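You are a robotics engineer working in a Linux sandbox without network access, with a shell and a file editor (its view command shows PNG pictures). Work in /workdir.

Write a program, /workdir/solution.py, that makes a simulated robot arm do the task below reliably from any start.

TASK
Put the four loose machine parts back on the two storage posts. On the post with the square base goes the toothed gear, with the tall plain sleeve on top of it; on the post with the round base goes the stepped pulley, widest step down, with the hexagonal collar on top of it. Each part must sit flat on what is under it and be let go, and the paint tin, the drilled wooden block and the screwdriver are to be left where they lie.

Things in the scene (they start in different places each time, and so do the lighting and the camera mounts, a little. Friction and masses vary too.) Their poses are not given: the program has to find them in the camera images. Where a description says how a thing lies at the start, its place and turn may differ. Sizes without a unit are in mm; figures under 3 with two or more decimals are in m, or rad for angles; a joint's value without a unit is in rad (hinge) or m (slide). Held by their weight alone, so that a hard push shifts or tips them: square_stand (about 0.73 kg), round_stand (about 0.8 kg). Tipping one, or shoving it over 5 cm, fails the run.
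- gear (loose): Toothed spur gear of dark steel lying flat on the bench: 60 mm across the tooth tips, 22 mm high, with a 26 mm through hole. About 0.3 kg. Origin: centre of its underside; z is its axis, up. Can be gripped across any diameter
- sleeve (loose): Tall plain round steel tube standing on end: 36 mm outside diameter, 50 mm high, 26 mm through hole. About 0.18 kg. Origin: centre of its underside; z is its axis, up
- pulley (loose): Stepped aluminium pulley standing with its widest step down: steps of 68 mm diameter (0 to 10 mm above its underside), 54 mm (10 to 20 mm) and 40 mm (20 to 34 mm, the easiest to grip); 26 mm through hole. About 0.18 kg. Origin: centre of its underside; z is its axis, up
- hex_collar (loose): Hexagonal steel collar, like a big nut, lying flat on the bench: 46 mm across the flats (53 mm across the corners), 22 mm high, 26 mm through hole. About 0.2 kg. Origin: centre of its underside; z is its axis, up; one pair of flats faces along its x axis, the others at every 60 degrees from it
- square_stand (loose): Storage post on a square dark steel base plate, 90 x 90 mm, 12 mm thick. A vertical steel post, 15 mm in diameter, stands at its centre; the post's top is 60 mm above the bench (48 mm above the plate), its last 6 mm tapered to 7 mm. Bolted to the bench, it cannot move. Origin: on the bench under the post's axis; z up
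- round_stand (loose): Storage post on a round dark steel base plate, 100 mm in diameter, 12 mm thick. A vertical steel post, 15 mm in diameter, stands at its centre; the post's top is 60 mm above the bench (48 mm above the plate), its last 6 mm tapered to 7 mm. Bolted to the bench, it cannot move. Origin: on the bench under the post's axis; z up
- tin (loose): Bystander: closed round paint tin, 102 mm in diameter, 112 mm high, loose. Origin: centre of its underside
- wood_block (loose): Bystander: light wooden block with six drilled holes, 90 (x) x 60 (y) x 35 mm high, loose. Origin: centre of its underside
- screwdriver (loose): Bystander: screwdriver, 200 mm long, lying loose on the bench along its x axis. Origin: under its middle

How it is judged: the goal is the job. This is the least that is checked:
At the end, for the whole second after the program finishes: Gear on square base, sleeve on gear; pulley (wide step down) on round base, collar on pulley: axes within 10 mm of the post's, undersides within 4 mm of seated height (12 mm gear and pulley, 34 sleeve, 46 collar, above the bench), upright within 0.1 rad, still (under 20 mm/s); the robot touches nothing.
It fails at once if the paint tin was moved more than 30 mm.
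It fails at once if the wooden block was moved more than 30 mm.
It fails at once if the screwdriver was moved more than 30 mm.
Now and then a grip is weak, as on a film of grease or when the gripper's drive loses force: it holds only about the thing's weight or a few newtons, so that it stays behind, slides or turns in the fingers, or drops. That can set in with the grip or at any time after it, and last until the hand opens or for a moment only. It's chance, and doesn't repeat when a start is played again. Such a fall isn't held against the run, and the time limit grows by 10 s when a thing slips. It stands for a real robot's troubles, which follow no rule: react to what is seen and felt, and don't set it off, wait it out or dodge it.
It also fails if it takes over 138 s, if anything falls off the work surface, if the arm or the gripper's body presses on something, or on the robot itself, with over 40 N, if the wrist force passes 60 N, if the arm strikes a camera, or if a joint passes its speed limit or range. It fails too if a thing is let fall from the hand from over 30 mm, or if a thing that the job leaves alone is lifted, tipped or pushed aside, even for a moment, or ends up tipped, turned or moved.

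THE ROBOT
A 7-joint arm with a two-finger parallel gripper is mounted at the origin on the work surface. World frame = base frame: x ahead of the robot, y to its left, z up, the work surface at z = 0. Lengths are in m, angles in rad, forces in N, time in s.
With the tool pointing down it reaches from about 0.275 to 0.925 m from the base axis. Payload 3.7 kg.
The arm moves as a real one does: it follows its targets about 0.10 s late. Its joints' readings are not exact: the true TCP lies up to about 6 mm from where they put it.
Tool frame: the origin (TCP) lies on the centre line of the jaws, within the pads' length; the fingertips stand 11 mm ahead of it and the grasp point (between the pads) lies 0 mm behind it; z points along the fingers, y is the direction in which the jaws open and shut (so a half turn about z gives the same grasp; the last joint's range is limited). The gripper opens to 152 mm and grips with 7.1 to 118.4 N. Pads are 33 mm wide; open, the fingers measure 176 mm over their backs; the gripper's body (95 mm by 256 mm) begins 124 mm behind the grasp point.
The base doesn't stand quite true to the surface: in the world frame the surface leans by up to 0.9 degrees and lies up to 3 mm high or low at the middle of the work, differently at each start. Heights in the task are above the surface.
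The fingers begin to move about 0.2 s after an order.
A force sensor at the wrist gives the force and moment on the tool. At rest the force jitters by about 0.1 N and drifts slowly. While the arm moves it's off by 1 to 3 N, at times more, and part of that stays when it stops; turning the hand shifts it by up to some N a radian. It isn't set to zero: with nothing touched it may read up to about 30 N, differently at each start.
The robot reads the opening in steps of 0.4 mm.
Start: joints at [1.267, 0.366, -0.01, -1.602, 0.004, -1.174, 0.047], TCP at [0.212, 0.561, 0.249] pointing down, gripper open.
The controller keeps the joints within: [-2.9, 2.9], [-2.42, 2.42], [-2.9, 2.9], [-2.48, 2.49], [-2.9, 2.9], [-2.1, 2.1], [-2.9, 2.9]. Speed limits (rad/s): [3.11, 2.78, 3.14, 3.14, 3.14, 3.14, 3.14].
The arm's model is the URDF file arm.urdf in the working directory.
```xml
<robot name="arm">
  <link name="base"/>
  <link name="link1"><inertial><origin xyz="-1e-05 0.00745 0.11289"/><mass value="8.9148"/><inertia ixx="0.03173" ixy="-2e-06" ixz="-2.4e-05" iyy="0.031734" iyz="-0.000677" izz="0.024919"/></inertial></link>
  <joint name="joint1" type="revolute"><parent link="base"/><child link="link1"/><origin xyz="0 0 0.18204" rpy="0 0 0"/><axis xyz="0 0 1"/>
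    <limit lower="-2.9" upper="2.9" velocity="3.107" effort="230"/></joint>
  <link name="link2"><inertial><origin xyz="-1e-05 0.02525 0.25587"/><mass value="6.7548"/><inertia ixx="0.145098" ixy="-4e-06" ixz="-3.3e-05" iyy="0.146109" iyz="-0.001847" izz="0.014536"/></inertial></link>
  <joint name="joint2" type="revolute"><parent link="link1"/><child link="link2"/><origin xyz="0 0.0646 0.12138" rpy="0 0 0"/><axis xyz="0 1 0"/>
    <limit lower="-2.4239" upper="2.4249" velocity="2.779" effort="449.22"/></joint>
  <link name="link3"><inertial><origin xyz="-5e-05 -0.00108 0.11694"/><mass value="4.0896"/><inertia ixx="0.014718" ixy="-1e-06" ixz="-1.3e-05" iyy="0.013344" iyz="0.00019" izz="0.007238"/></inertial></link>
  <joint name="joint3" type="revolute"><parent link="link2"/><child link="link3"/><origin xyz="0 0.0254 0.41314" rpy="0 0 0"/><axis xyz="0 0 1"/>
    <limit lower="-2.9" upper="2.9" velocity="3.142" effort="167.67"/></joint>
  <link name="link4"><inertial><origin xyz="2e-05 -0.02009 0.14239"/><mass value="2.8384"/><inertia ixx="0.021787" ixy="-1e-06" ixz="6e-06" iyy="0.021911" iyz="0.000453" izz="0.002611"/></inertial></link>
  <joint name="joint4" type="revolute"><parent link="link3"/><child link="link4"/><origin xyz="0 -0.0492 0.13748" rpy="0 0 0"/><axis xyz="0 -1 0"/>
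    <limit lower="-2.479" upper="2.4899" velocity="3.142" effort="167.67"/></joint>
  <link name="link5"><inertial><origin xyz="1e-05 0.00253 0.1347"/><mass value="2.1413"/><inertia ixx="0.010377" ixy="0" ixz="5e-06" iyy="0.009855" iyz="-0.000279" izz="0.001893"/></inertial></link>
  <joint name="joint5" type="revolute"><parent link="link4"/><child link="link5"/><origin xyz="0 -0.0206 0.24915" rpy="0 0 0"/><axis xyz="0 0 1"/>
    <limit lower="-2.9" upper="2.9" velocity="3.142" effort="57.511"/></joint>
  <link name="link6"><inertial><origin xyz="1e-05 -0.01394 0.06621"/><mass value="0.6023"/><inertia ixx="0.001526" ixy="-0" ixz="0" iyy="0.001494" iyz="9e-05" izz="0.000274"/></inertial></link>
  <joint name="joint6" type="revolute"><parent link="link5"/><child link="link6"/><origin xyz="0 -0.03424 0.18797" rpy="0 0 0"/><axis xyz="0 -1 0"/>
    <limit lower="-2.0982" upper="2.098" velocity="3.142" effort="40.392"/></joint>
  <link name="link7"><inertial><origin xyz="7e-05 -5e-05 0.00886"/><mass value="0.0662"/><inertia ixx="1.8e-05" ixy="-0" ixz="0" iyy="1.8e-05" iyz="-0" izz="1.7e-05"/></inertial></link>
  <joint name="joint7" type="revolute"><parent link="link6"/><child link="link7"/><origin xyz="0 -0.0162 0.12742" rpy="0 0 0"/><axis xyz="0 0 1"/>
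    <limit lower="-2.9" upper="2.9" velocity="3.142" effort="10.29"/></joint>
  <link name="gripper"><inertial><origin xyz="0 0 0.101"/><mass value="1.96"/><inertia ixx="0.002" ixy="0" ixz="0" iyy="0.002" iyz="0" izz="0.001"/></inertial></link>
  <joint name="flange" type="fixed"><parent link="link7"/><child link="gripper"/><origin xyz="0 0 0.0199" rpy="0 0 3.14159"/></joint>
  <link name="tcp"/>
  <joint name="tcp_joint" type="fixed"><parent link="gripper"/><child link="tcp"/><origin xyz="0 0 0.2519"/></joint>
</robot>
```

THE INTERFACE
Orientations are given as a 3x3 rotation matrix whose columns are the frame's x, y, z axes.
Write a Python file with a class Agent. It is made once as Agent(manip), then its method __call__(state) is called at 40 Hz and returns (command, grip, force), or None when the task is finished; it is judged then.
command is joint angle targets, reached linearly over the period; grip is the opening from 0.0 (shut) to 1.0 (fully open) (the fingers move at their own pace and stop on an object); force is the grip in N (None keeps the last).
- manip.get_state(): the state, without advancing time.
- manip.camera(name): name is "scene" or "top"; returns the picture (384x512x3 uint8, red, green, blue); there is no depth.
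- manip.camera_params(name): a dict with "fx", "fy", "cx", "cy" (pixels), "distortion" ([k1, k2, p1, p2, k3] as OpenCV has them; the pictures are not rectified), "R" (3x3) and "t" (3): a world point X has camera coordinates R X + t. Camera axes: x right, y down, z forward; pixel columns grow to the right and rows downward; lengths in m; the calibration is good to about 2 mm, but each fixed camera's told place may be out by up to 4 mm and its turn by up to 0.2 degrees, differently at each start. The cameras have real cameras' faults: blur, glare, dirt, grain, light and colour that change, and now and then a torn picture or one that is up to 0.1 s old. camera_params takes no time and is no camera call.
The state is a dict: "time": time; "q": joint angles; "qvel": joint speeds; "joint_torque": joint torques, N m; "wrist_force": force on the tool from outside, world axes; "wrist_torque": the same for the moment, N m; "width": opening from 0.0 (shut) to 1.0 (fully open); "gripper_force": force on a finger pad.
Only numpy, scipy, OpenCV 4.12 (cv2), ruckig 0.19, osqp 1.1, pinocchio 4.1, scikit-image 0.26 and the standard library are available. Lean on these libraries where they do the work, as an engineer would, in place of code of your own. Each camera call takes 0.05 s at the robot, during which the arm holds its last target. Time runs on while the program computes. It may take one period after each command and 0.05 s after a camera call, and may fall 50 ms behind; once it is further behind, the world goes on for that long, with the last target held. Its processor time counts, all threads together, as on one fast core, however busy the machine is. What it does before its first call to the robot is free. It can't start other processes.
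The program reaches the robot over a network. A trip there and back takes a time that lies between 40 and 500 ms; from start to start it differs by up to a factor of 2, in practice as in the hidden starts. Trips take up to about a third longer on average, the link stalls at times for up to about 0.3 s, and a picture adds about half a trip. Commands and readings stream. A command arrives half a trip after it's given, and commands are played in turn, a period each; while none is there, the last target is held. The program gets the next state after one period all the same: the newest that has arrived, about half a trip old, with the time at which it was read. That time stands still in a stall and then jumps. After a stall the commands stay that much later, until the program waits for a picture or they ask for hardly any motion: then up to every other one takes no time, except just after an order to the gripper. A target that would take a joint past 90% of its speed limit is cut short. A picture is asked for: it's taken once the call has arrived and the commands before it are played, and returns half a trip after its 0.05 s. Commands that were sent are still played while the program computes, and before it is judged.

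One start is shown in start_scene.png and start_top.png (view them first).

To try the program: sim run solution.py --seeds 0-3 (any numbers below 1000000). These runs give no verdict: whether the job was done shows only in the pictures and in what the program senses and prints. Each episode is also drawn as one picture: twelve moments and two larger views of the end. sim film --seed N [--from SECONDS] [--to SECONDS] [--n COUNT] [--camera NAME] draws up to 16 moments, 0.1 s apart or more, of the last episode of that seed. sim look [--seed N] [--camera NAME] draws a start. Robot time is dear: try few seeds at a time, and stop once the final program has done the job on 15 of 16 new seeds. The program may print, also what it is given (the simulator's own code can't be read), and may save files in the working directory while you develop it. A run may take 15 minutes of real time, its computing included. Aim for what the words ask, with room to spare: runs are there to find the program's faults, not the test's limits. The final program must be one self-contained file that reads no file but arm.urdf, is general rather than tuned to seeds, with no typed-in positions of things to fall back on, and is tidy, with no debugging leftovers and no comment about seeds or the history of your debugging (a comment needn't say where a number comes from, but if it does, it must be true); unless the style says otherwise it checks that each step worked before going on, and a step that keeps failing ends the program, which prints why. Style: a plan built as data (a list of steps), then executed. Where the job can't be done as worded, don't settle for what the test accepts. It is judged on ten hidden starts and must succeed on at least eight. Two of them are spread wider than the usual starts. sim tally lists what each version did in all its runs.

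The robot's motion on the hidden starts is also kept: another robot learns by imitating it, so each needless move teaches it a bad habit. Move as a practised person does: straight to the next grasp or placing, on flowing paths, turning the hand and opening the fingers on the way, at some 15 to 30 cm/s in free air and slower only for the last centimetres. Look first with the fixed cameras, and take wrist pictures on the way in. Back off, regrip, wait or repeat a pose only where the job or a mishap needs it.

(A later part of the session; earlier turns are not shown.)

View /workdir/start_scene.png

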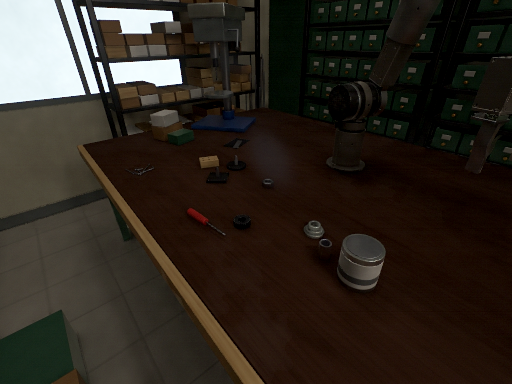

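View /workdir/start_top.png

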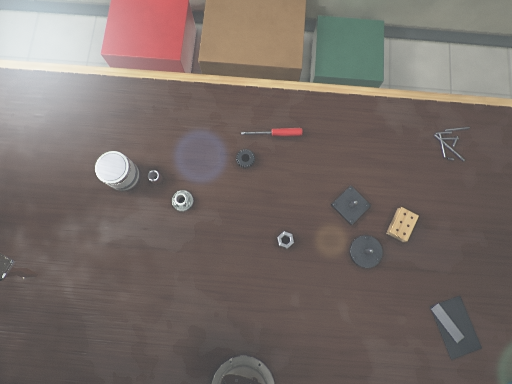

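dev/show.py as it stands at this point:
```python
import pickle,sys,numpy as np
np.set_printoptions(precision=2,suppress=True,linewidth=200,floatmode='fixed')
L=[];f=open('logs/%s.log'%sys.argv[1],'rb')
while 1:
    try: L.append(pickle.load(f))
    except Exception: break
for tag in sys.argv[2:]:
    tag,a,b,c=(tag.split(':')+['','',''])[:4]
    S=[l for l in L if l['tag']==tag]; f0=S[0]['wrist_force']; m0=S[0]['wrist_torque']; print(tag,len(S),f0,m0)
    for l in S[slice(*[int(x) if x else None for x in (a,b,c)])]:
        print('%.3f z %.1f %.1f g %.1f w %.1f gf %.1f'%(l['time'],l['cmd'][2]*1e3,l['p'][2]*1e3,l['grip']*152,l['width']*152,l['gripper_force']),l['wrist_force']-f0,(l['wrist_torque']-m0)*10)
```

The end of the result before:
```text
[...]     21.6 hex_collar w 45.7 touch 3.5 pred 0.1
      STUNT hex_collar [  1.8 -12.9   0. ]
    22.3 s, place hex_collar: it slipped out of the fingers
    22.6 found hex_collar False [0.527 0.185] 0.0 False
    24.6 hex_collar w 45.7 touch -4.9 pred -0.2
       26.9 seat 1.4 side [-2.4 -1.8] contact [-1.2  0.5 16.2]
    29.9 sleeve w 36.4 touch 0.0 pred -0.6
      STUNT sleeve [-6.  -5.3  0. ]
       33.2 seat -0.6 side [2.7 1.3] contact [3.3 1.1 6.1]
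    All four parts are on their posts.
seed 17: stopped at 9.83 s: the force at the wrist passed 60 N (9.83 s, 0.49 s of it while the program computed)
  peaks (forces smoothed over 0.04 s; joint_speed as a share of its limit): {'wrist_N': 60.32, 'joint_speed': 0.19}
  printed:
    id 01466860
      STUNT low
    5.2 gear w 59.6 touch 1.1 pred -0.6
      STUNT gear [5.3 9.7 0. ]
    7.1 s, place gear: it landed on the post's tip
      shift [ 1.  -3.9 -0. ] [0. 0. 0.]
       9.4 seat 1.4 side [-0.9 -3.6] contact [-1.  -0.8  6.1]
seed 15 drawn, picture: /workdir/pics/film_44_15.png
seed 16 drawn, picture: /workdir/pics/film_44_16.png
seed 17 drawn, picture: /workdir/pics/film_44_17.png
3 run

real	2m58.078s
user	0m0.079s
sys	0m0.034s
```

```bash
cd /workdir; python3 dev/show.py 01466860 'gear place:-12' 'gear open'; python3 dev/show.py 01221780 'hex_collar place:106:126' 'hex_collar place:162:182' ; python3 - <<'E'
import pickle,numpy as np
np.set_printoptions(precision=2,suppress=True,linewidth=200)
def load(i):
    L=[];f=open('logs/%s.log'%i,'rb')
    while 1:
        try: L.append(pickle.load(f))
        except Exception: return L
L=load('04514409')
F=np.array([l['wrist_force'] for l in L]);F-=F[0];n=np.linalg.norm(F,axis=1);j=n.argmax()
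for l,f in list(zip(L,F))[j-12:j+10]: print(round(l['time'],2),l['tag'],(l['cmd']*1e3),(l['p']*1e3),f,round(l['gripper_force'],1),round(l['width']*152,1))
for i,t0,t1 in(('01221780',40.9,41.6),('01221780',42.6,43.5),('01466860',6.7,7.3)):
  L=[l for l in load(i) if t0<l['time']<t1]; print()
  for l in L: print(round(l['time'],2),l['tag'],(l['cmd']*1e3),(l['p']*1e3),l['wrist_force']-L[0]['wrist_force'],l['wrist_torque']-L[0]['wrist_torque'],round(l['gripper_force'],1),round(l['width']*152,1))
E
```

```text
gear place 172 [ 7.73  0.88 -1.90] [0.10 0.31 0.18]
9.150 z 23.5 27.2 g 0.0 w 59.6 gf 9.0 [-1.50 -1.45  2.44] [-3.33  0.01 -0.15]
9.175 z 23.2 26.1 g 0.0 w 59.6 gf 9.0 [-1.93 -0.45  1.19] [-2.58  1.14  0.05]
9.200 z 22.9 25.2 g 0.0 w 59.6 gf 9.0 [-1.83 -0.87  1.34] [-3.07  0.80 -0.04]
9.225 z 22.6 24.5 g 0.0 w 59.6 gf 9.0 [-1.71 -0.76  1.23] [-2.75  1.02  0.08]
9.250 z 22.3 24.0 g 0.0 w 59.6 gf 9.0 [-1.87 -0.84  1.64] [-2.78  1.20 -0.02]
9.275 z 22.0 23.6 g 0.0 w 59.6 gf 9.0 [-2.17 -0.70  1.64] [-2.37  1.52  0.02]
9.300 z 21.7 23.3 g 0.0 w 59.6 gf 9.0 [-2.14 -0.78  1.84] [-2.12  1.76  0.04]
9.325 z 21.4 23.0 g 0.0 w 59.6 gf 9.0 [-2.18 -0.85  1.88] [-1.91  1.99 -0.06]
9.342 z 21.1 22.9 g 0.0 w 59.6 gf 9.0 [-2.07 -0.72  1.92] [-1.78  2.06  0.07]
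9.375 z 20.8 22.6 g 0.0 w 59.6 gf 9.0 [-2.22 -0.73  1.84] [-1.86  2.00  0.04]
9.400 z 20.5 22.4 g 0.0 w 59.6 gf 9.0 [-2.16 -0.97  2.27] [-1.85  1.95  0.01]
9.425 z 20.2 22.3 g 0.0 w 59.6 gf 9.0 [-2.33 -0.99  2.38] [-1.78  1.89  0.05]
gear open 11 [5.58 0.10 1.06] [-0.06  0.57  0.20]
9.450 z 20.2 22.0 g 76.0 w 59.6 gf 9.5 [0.00 0.00 0.00] [0.00 0.00 0.00]
9.475 z 20.4 21.8 g 76.0 w 59.6 gf 17.9 [-1.31  0.44 18.03] [ 5.66  8.80 -0.14]
9.492 z 20.8 21.8 g 76.0 w 59.6 gf 23.2 [-1.23  0.90 28.89] [ 8.34 12.76 -0.09]
9.517 z 21.3 21.7 g 76.0 w 59.6 gf 29.0 [-1.55  1.53 40.62] [12.60 16.89 -0.53]
9.550 z 21.7 21.7 g 76.0 w 59.6 gf 32.1 [-1.70  1.91 47.05] [14.59 19.17 -0.56]
9.567 z 22.0 21.7 g 76.0 w 59.6 gf 31.8 [-1.65  1.86 46.22] [14.13 18.82 -0.54]
9.600 z 22.0 21.7 g 76.0 w 59.6 gf 31.9 [-1.72  1.72 46.60] [14.22 18.94 -0.51]
9.625 z 22.0 21.7 g 76.0 w 59.6 gf 31.9 [-1.58  1.86 46.35] [14.14 18.97 -0.55]
9.642 z 22.0 21.6 g 76.0 w 59.6 gf 31.9 [-1.62  1.92 46.49] [14.31 18.86 -0.55]
9.675 z 22.0 21.7 g 76.0 w 59.6 gf 31.9 [-1.71  1.83 46.54] [14.29 18.92 -0.51]
9.700 z 22.0 21.7 g 76.0 w 60.0 gf 24.9 [ 1.47 -0.04 44.90] [6.78 9.62 0.07]
hex_collar place 423 [-0.41 -0.72  3.64] [ 0.21 -0.09 -0.03]
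20.892 z 75.0 83.1 g 0.0 w 45.7 gf 14.0 [ 0.87  0.15 -3.00] [ 0.33 -1.25  0.28]
20.917 z 74.2 82.4 g 0.0 w 45.7 gf 14.0 [ 0.13 -0.70 -3.39] [-0.94 -0.70  0.21]
20.942 z 73.3 81.5 g 0.0 w 45.7 gf 14.0 [ 0.22 -1.02 -3.34] [-1.16 -0.42  0.24]
20.967 z 72.4 80.6 g 0.0 w 45.7 gf 14.0 [-0.27 -0.31 -3.43] [-0.51  0.09  0.24]
20.992 z 71.5 79.7 g 0.0 w 45.7 gf 14.0 [-0.14 -0.27 -3.20] [-1.01  0.26  0.23]
21.017 z 70.7 78.7 g 0.0 w 45.7 gf 14.0 [-0.15 -0.74 -3.07] [-1.45  0.09  0.23]
21.042 z 69.8 77.7 g 0.0 w 45.7 gf 14.0 [-0.10 -0.03 -3.45] [-0.90  0.44  0.16]
21.067 z 68.9 76.6 g 0.0 w 45.7 gf 14.0 [-0.21 -0.48 -3.57] [-0.99  0.52  0.21]
21.092 z 68.0 75.6 g 0.0 w 45.7 gf 14.0 [-0.12 -1.16 -3.80] [-1.40  0.32  0.21]
21.117 z 67.2 74.4 g 0.0 w 45.7 gf 8.9 [-0.35 -1.03 -3.75] [-1.10  0.37  0.23]
21.133 z 66.3 73.7 g 0.0 w 45.7 gf 9.0 [-0.96 -0.70 -1.63] [-0.60  0.55  0.16]
21.167 z 66.3 72.5 g 0.0 w 45.7 gf 9.0 [-2.55 -0.28  9.55] [-0.40  4.37  0.01]
21.192 z 66.3 71.8 g 0.0 w 45.7 gf 9.0 [-2.54 -0.72 10.39] [-1.87  5.15 -0.02]
21.217 z 66.3 71.0 g 0.0 w 45.7 gf 9.1 [-2.18 -1.44 11.30] [-4.08  5.23 -0.15]
21.242 z 66.3 70.3 g 0.0 w 46.1 gf 9.0 [ 0.01 -4.91 10.53] [-14.72  -1.83  -0.14]
21.267 z 66.3 69.5 g 0.0 w 46.1 gf 9.0 [ 2.80 -4.73  0.69] [-10.50  -7.08   0.13]
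21.292 z 66.4 68.6 g 0.0 w 46.1 gf 9.0 [ 1.44 -1.99 -1.52] [-5.52 -4.32  0.15]
21.317 z 66.6 68.0 g 0.0 w 45.7 gf 13.9 [ 0.31  0.77 -2.66] [ 0.81 -2.03  0.17]
21.342 z 67.0 67.4 g 0.0 w 45.7 gf 14.0 [ 0.82 -1.99 -2.91] [-2.99 -3.96  0.26]
21.367 z 67.6 67.0 g 0.0 w 45.7 gf 14.0 [ 1.84 -2.65 -1.39] [-4.94 -7.16  0.26]
hex_collar place 423 [-0.41 -0.72  3.64] [ 0.21 -0.09 -0.03]
22.292 z 75.9 86.8 g 0.0 w 45.7 gf 14.0 [ 0.18 -0.32 -3.45] [-0.91  0.30  0.15]
22.317 z 75.1 85.5 g 0.0 w 45.7 gf 14.0 [ 0.29 -0.26 -3.45] [-0.94  0.24  0.21]
22.342 z 74.2 84.3 g 0.0 w 45.7 gf 14.0 [ 0.08 -0.56 -3.29] [-0.98  0.28  0.16]
22.367 z 73.3 83.1 g 0.0 w 45.7 gf 14.0 [ 0.69 -0.38 -2.16] [-0.42 -0.88  0.16]
22.392 z 72.4 81.8 g 0.0 w 45.7 gf 14.0 [ 0.59 -0.45 -3.01] [-0.53 -0.65  0.20]
22.417 z 71.6 80.4 g 0.0 w 45.7 gf 14.0 [ 0.54 -0.99 -3.23] [-0.83 -0.09  0.12]
22.433 z 70.7 79.6 g 0.0 w 45.7 gf 14.0 [ 0.57 -0.50 -3.18] [-0.81 -0.01  0.21]
22.467 z 69.8 77.8 g 0.0 w 45.7 gf 14.0 [-0.03 -0.45 -3.20] [-0.91  0.24  0.32]
22.492 z 68.9 76.6 g 0.0 w 45.7 gf 14.0 [-0.08 -0.45 -3.25] [-1.05  0.34  0.26]
22.517 z 68.1 75.4 g 0.0 w 46.1 gf 8.8 [ 0.35 -0.88 -3.08] [-1.02  0.51  0.20]
22.542 z 67.2 74.2 g 0.0 w 46.1 gf 9.0 [ 0.09 -0.95 -3.42] [-1.14  0.49  0.22]
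22.567 z 66.3 73.1 g 0.0 w 46.1 gf 9.0 [-0.02 -0.99 -2.56] [-0.87  0.46  0.17]
22.592 z 66.3 72.3 g 0.0 w 46.1 gf 9.0 [-0.33  0.15  7.56] [0.54 1.22 0.14]
22.617 z 66.3 71.6 g 0.0 w 46.1 gf 9.1 [0.16 0.23 8.93] [ 1.14 -0.10  0.33]
22.633 z 66.3 71.1 g 0.0 w 46.1 gf 9.1 [0.12 0.20 8.93] [ 0.51 -0.50  0.33]
22.667 z 66.3 70.4 g 0.0 w 46.1 gf 9.1 [ 0.43  0.53 10.05] [ 0.53 -1.79  0.30]
22.692 z 66.3 69.8 g 0.0 w 46.1 gf 9.1 [0.66 0.76 9.88] [ 0.40 -2.86  0.50]
22.717 z 66.4 69.3 g 0.0 w 46.1 gf 9.1 [ 1.13  0.75 10.07] [ 0.42 -3.31  0.50]
22.742 z 66.6 69.0 g 0.0 w 46.1 gf 14.3 [ 0.60  0.86 13.86] [-0.17 -1.86  0.27]
22.767 z 67.0 68.9 g 0.0 w 46.1 gf 8.6 [ 0.82  0.89 11.26] [ 0.86 -3.51  0.39]
11.17 pulley place [433.74  41.89  43.14] [433.37  41.46  44.23] [-0.63 -0.59 -1.75] 9.0 38.6
11.19 pulley place [433.74  41.89  42.84] [433.39  41.51  43.98] [-0.76 -0.9  -1.67] 9.0 38.6
11.22 pulley place [433.74  41.89  42.54] [433.39  41.5   43.81] [-0.9  -1.2  -1.02] 9.0 38.6
11.24 pulley place [433.74  41.89  42.24] [433.44  41.51  43.69] [-0.99 -1.36 -0.83] 9.0 38.6
11.26 pulley place [433.74  41.89  41.94] [433.45  41.48  43.59] [-1.33 -1.5  -0.85] 9.0 38.6
11.29 pulley place [433.74  41.89  41.64] [433.49  41.51  43.43] [-1.25 -1.49 -1.21] 9.0 38.6
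11.32 pulley place [433.74  41.89  41.34] [433.55  41.49  43.27] [-1.19 -1.38 -1.01] 9.0 38.6
11.34 pulley open [433.74  41.89  41.36] [433.61  41.48  43.14] [-3.57 -0.53 14.35] 9.0 38.6
11.37 pulley open [433.74  41.89  41.54] [433.57  41.53  43.04] [-3.7   0.01 18.76] 9.2 38.6
11.39 pulley open [433.74  41.89  41.95] [433.64  41.52  42.95] [-4.31  0.65 24.98] 12.4 38.6
11.42 pulley open [433.74  41.89  42.44] [433.6   41.52  42.9 ] [-5.49  0.96 34.13] 17.0 38.6
11.44 pulley open [433.74  41.89  42.87] [433.59  41.52  42.84] [-6.08  1.47 40.64] 20.2 38.6
11.46 pulley open [433.74  41.89  43.1 ] [433.59  41.52  42.82] [-6.04  1.47 42.31] 21.0 38.6
11.49 pulley open [433.74  41.89  43.14] [433.62  41.49  42.84] [-6.02  1.53 41.64] 20.9 38.6
11.51 pulley open [433.74  41.89  43.14] [433.57  41.48  42.84] [-6.02  1.55 41.51] 20.8 38.6
11.54 pulley open [433.74  41.89  43.14] [433.6   41.55  42.84] [-5.92  1.53 41.6 ] 20.9 38.6
11.57 pulley open [433.74  41.89  43.14] [433.65  41.53  42.85] [-6.02  1.4  41.65] 20.9 38.6
11.59 pulley open [433.74  41.89  43.14] [433.69  41.52  42.81] [-3.78 -0.07 32.63] 16.4 39.0
11.61 pulley open [433.74  41.89  43.14] [434.09  41.44  42.84] [ 4.86 -5.46 23.64] 11.4 40.5
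11.64 gear pick [433.74  41.89  43.16] [434.72  41.68  42.85] [ 3.9  -0.99 25.2 ] 12.9 45.0
11.67 gear pick [433.74  41.89  43.23] [435.09  41.69  42.91] [ 5.98 -2.57 26.84] 13.6 49.1
11.69 gear pick [433.74  41.89  43.43] [435.18  41.59  42.87] [ 5.97 -7.07 27.2 ] 14.3 51.7

40.92 sleeve place [ 570.23 -334.43   90.37] [ 568.52 -335.04   99.04] [0. 0. 0.] [0. 0. 0.] 14.0 36.4
40.95 sleeve place [ 570.23 -334.43   89.5 ] [ 569.42 -335.3    97.43] [-0.15 -0.23 -0.47] [-0.02  0.02  0.  ] 14.0 36.4
40.98 sleeve place [ 570.23 -334.43   88.62] [ 570.15 -335.69   96.18] [-0.64  0.05 -0.54] [-0.03  0.05  0.01] 14.0 36.4
41.0 sleeve place [ 570.23 -334.43   87.75] [ 570.8  -336.01   95.28] [-1.35  0.11 -0.21] [-0.03  0.07  0.01] 14.0 36.4
41.02 sleeve place [ 570.23 -334.43   86.87] [ 571.41 -336.33   94.59] [-1.45 -0.64  0.11] [-0.04  0.09  0.01] 14.0 36.4
41.05 sleeve place [ 570.23 -334.43   86.  ] [ 571.97 -336.64   94.  ] [-0.51 -1.09  1.11] [-0.1  -0.05 -0.  ] 14.0 36.4
41.08 sleeve place [ 570.23 -334.43   85.12] [ 572.2  -336.79   93.26] [-1.03 -0.94  0.84] [-0.05  0.04  0.02] 14.0 36.4
41.1 sleeve place [ 570.23 -334.43   84.25] [ 572.24 -336.8    92.47] [-1.05 -0.82  1.08] [-0.06  0.05  0.  ] 14.0 36.4
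41.12 sleeve place [ 570.23 -334.43   83.37] [ 572.14 -336.8    91.65] [-1.06 -0.63  1.05] [-0.04  0.07  0.  ] 14.0 36.4
41.15 sleeve place [ 570.23 -334.43   82.5 ] [ 571.88 -336.69   90.68] [-1.21 -0.43  1.03] [-0.    0.09  0.  ] 14.0 36.4
41.16 sleeve place [ 570.23 -334.43   81.62] [ 571.78 -336.56   90.34] [-1.43 -0.32  0.96] [-0.02  0.11  0.02] 14.0 36.4
41.16 sleeve place [ 570.23 -334.43   80.75] [ 571.78 -336.56   90.34] [-1.43 -0.32  0.96] [-0.02  0.11  0.02] 14.0 36.4
41.16 sleeve place [ 570.23 -334.43   79.87] [ 571.78 -336.56   90.34] [-1.43 -0.32  0.96] [-0.02  0.11  0.02] 14.0 36.4
41.25 sleeve place [ 570.23 -334.43   79.  ] [ 570.86 -336.13   86.46] [-1.04 -0.27  0.3 ] [-0.02  0.1   0.01] 14.0 36.4
41.27 sleeve place [ 570.23 -334.43   78.11] [ 570.56 -336.01   85.54] [-1.21 -0.25 -0.06] [-0.02  0.09  0.01] 14.0 36.4
41.3 sleeve place [ 570.23 -334.43   77.16] [ 570.33 -335.86   84.88] [-1.41 -0.21  0.32] [0.   0.14 0.02] 14.0 36.4
41.33 sleeve place [ 570.23 -334.43   76.1 ] [ 570.16 -335.86   84.32] [-1.29 -0.38  1.17] [-0.    0.14  0.  ] 8.9 36.4
41.35 sleeve place [ 570.23 -334.43   74.84] [ 570.06 -335.73   83.63] [-1.39 -0.04  1.55] [0.   0.12 0.  ] 9.0 36.4
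41.38 sleeve place [ 570.23 -334.43   73.35] [ 570.11 -335.84   83.06] [-1.2  -0.16  1.09] [-0.01  0.1   0.  ] 9.0 36.4
41.4 sleeve place [ 570.23 -334.43   73.35] [ 570.17 -335.9    82.4 ] [-2.   -1.15 10.37] [-0.22  0.46  0.02] 9.0 36.4
41.42 sleeve place [ 570.23 -334.43   73.35] [ 570.3  -336.12   81.83] [-3.01 -3.24 14.52] [-0.62  0.46  0.03] 9.0 36.4
41.45 sleeve place [ 570.23 -334.43   73.35] [ 570.68 -336.23   81.22] [-2.39 -2.52 15.11] [-0.52  0.47  0.03] 9.1 36.7
41.48 sleeve place [ 570.23 -334.43   73.35] [ 571.01 -336.41   80.65] [-1.72 -2.33 16.62] [-0.51  0.45  0.04] 9.1 36.7
41.5 sleeve place [ 570.23 -334.43   73.37] [ 571.19 -336.62   79.92] [-2.41 -3.29 16.98] [-0.63  0.59  0.04] 9.1 37.1
41.52 sleeve place [ 570.23 -334.43   73.44] [ 571.3  -336.68   79.08] [-2.88 -2.43 17.11] [-0.46  0.72  0.04] 9.2 37.1
41.55 sleeve place [ 570.23 -334.43   73.64] [ 571.26 -336.45   78.04] [-1.42  0.29  6.3 ] [ 0.45  0.38 -0.01] 8.9 37.1
41.58 sleeve place [ 570.3  -333.93   74.05] [ 570.69 -335.99   76.68] [-2.    2.7   2.06] [0.81 0.44 0.02] 8.9 37.1

42.62 sleeve place [ 571.98 -338.94  100.36] [ 575.48 -334.12  118.27] [0. 0. 0.] [0. 0. 0.] 8.8 37.1
42.65 sleeve place [ 571.98 -338.94   98.87] [ 575.34 -334.22  118.  ] [-0.56  0.65 -0.3 ] [ 0.08  0.04 -0.01] 8.8 37.1
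42.67 sleeve place [ 571.98 -338.94   97.41] [ 575.03 -334.35  117.33] [-2.94  1.91 -1.53] [ 0.25  0.42 -0.01] 8.8 37.1
42.7 sleeve place [ 571.98 -338.94   96.03] [ 575.38 -334.72  116.4 ] [-1.77  1.65 -0.6 ] [ 0.18  0.25 -0.01] 8.8 37.1
42.73 sleeve place [ 571.98 -338.94   94.77] [ 575.96 -335.38  115.17] [-1.31  1.19 -1.45] [ 0.17  0.21 -0.01] 8.8 37.1
42.75 sleeve place [ 571.98 -338.94   93.64] [ 576.81 -336.03  113.75] [-1.21  0.5  -1.21] [ 0.12  0.14 -0.01] 8.8 37.1
42.77 sleeve place [ 571.98 -338.94   92.64] [ 577.28 -336.61  112.74] [-0.93  0.55 -1.68] [ 0.11  0.11 -0.01] 8.8 37.1
42.8 sleeve place [ 571.98 -338.94   91.71] [ 578.19 -337.54  110.55] [ 0.45  0.74 -1.12] [ 0.04 -0.02 -0.01] 8.8 37.1
42.83 sleeve place [ 571.98 -338.94   90.83] [ 578.49 -338.07  108.61] [ 0.33  0.54 -1.95] [ 0.05  0.01 -0.02] 8.8 37.1
42.85 sleeve place [ 571.98 -338.94   89.96] [ 578.28 -338.4   106.46] [ 0.54  0.56 -1.87] [ 0.04  0.03 -0.  ] 8.8 37.1
42.88 sleeve place [ 571.98 -338.94   89.08] [ 577.8  -338.49  104.17] [-0.13  0.04 -2.75] [ 0.08  0.07 -0.01] 8.8 37.1
42.9 sleeve place [ 571.98 -338.94   88.21] [ 577.09 -338.59  101.98] [ 0.14  0.8  -2.72] [ 0.1   0.13 -0.01] 8.8 37.1
42.92 sleeve place [ 571.98 -338.94   87.33] [ 576.41 -338.51   99.81] [-0.59  0.64 -2.21] [ 0.11  0.15 -0.01] 8.8 37.1
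42.95 sleeve place [ 571.98 -338.94   86.46] [ 575.58 -338.47   97.8 ] [-0.54  0.63 -2.86] [ 0.11  0.17 -0.01] 8.8 37.1
42.98 sleeve place [ 571.98 -338.94   85.58] [ 574.98 -338.39   95.93] [-0.71  0.54 -2.85] [ 0.12  0.19 -0.01] 8.8 37.1
43.0 sleeve place [ 571.98 -338.94   84.71] [ 574.42 -338.42   94.39] [-0.97  1.08 -2.77] [ 0.11  0.18 -0.01] 8.8 37.1
43.02 sleeve place [ 571.98 -338.94   83.83] [ 573.96 -338.38   92.95] [-1.15  0.97 -2.82] [ 0.12  0.17 -0.01] 8.8 37.1
43.05 sleeve place [ 571.98 -338.94   82.96] [ 573.64 -338.49   91.69] [-1.35  0.53 -2.31] [ 0.11  0.16 -0.01] 8.8 37.1
43.08 sleeve place [ 571.98 -338.94   82.08] [ 573.42 -338.55   90.61] [-1.02  0.51 -2.15] [ 0.11  0.16 -0.01] 8.8 37.1
43.09 sleeve place [ 571.98 -338.94   81.21] [ 573.24 -338.63   89.93] [-0.98  0.36 -2.46] [ 0.11  0.16 -0.02] 8.8 37.1
43.12 sleeve place [ 571.98 -338.94   80.33] [ 573.06 -338.73   88.63] [-1.15  0.3  -1.91] [ 0.11  0.14 -0.01] 8.8 37.1
43.15 sleeve place [ 571.98 -338.94   79.46] [ 572.95 -338.8    87.72] [-0.86  0.38 -1.85] [ 0.11  0.15 -0.02] 8.8 37.1
43.17 sleeve place [ 571.98 -338.94   78.58] [ 572.88 -338.81   86.81] [-0.69  0.69 -1.8 ] [ 0.12  0.14 -0.01] 8.8 37.1
43.2 sleeve place [ 571.98 -338.94   77.68] [ 572.81 -338.94   85.93] [-0.91  0.65 -2.05] [ 0.11  0.13 -0.01] 8.8 37.1
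43.23 sleeve place [ 571.98 -338.94   76.72] [ 572.66 -338.94   85.  ] [-1.14  0.68 -1.76] [ 0.11  0.14 -0.01] 8.8 37.1
43.25 sleeve place [ 571.98 -338.94   75.65] [ 572.64 -338.95   84.12] [-1.53  1.1  -1.7 ] [ 0.11  0.13 -0.01] 8.8 37.1
43.27 sleeve place [ 571.98 -338.94   74.44] [ 572.57 -338.97   83.2 ] [-1.38  0.49 -1.74] [ 0.1   0.14 -0.  ] 8.8 37.1
43.3 sleeve place [ 571.98 -338.94   73.11] [ 572.49 -338.96   82.32] [-1.14  0.18 -1.9 ] [ 0.11  0.14 -0.01] 8.8 37.1
43.33 sleeve place [ 571.98 -338.94   71.68] [ 572.41 -338.96   81.37] [-1.3   0.09 -1.65] [ 0.11  0.13 -0.01] 8.8 37.1
43.35 sleeve place [ 571.98 -338.94   70.2 ] [ 572.41 -338.99   80.48] [-1.37  0.25 -1.65] [ 0.11  0.13 -0.01] 8.8 37.1
43.38 sleeve place [ 571.98 -338.94   68.7 ] [ 572.4  -338.91   79.52] [-1.49  0.06  1.43] [0.05 0.27 0.  ] 8.9 37.1
43.4 sleeve place [ 571.98 -338.94   68.7 ] [ 572.35 -339.09   78.83] [-3.07 -1.05 10.04] [-0.11  0.79  0.03] 9.1 37.1
43.42 sleeve place [ 571.98 -338.94   68.7 ] [ 572.3  -339.14   78.07] [-4.06 -1.1  12.68] [-0.16  1.04  0.04] 9.2 37.5
43.45 sleeve place [ 571.98 -338.94   68.7 ] [ 572.19 -339.     77.19] [-2.98  3.41  2.32] [0.96 0.84 0.01] 9.1 37.5
43.48 sleeve place [ 571.98 -338.94   68.7 ] [ 571.93 -338.76   76.05] [-2.65  4.15  0.66] [0.93 0.59 0.02] 9.0 37.1

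6.72 gear place [432.53  74.42  76.76] [433.94  76.48  93.72] [0. 0. 0.] [0. 0. 0.] 14.0 59.6
6.75 gear place [432.53  74.42  75.87] [434.14  76.46  90.37] [ 1.11 -0.91  0.22] [-0.03 -0.11 -0.  ] 14.0 59.6
6.78 gear place [432.53  74.42  75.  ] [434.33  76.49  87.95] [ 1.22 -0.58 -0.42] [-0.03 -0.14 -0.02] 14.0 59.6
6.8 gear place [432.53  74.42  74.12] [434.33  76.48  85.66] [ 1.29 -0.28 -0.36] [ 0.   -0.17 -0.  ] 14.0 59.6
6.83 gear place [432.53  74.42  73.25] [434.23  76.41  83.55] [ 1.19 -0.42 -0.76] [-0.03 -0.16 -0.01] 14.0 59.6
6.85 gear place [432.53  74.42  72.37] [434.03  76.39  81.68] [ 1.1  -0.36 -0.47] [ 0.   -0.14 -0.02] 14.0 59.6
6.88 gear place [432.53  74.42  71.5 ] [433.79  76.3   80.  ] [ 1.39 -0.3  -0.78] [-0.02 -0.11 -0.  ] 14.0 59.6
6.89 gear place [432.53  74.42  70.62] [433.66  76.23  78.98] [ 1.07 -0.57 -0.24] [-0.02 -0.12 -0.01] 14.0 59.6
6.92 gear place [432.53  74.42  69.75] [433.41  76.19  77.16] [ 1.64 -0.78 -0.5 ] [-0.01 -0.11 -0.01] 14.0 59.6
6.95 gear place [432.53  74.42  68.87] [433.28  76.09  75.96] [ 1.93 -0.35 -0.48] [-0.02 -0.11 -0.01] 14.0 59.6
6.97 gear place [432.53  74.42  68.  ] [433.19  76.06  75.19] [ 1.61 -0.62 -0.41] [ 0.01 -0.1  -0.01] 14.0 59.6
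7.0 gear place [432.53  74.42  67.12] [433.05  76.03  73.75] [ 1.34 -0.35 -0.04] [-0.   -0.11 -0.01] 14.0 59.6
7.03 gear place [432.53  74.42  66.25] [432.97  75.98  72.75] [ 1.33 -0.4   0.07] [-0.01 -0.13 -0.  ] 14.0 59.6
7.05 gear place [432.53  74.42  65.37] [432.92  75.98  71.74] [ 1.32 -0.17  0.07] [-0.   -0.12 -0.01] 14.0 59.6
7.07 gear place [432.53  74.42  64.5 ] [432.85  75.98  71.07] [ 0.91 -0.12  0.44] [-0.02 -0.12 -0.01] 14.0 59.6
7.09 gear place [432.53  74.42  64.5 ] [432.87  76.    70.16] [-0.5   1.95 13.61] [ 0.53  0.33 -0.05] 14.0 59.6
7.12 gear place [432.53  74.42  64.5 ] [433.12  76.    69.06] [ 0.18  2.67 13.5 ] [ 0.59  0.21 -0.03] 14.0 59.6
7.15 gear place [432.53  74.42  64.5 ] [433.33  76.04  68.28] [ 0.12  2.61 15.02] [ 0.56  0.21 -0.05] 14.0 59.6
7.17 gear place [432.53  74.42  64.5 ] [433.53  76.1   67.47] [ 0.73  2.89 14.65] [ 0.7   0.18 -0.04] 14.0 59.6
7.2 gear place [432.53  74.42  64.51] [433.55  76.1   66.7 ] [ 0.55  2.36 14.14] [ 0.6   0.08 -0.04] 14.0 59.6
7.22 gear place [432.53  74.42  64.59] [433.64  76.13  66.11] [ 1.16  2.86 13.98] [ 0.65 -0.   -0.04] 14.0 59.6
7.25 gear place [432.53  74.42  64.79] [433.66  76.1   65.69] [ 1.13  2.31 13.84] [ 0.55 -0.01 -0.03] 14.0 59.6
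7.28 gear place [432.53  74.42  65.2 ] [433.57  76.08  65.39] [ 1.29  2.27 13.56] [ 0.47 -0.03 -0.02] 14.0 59.6
```

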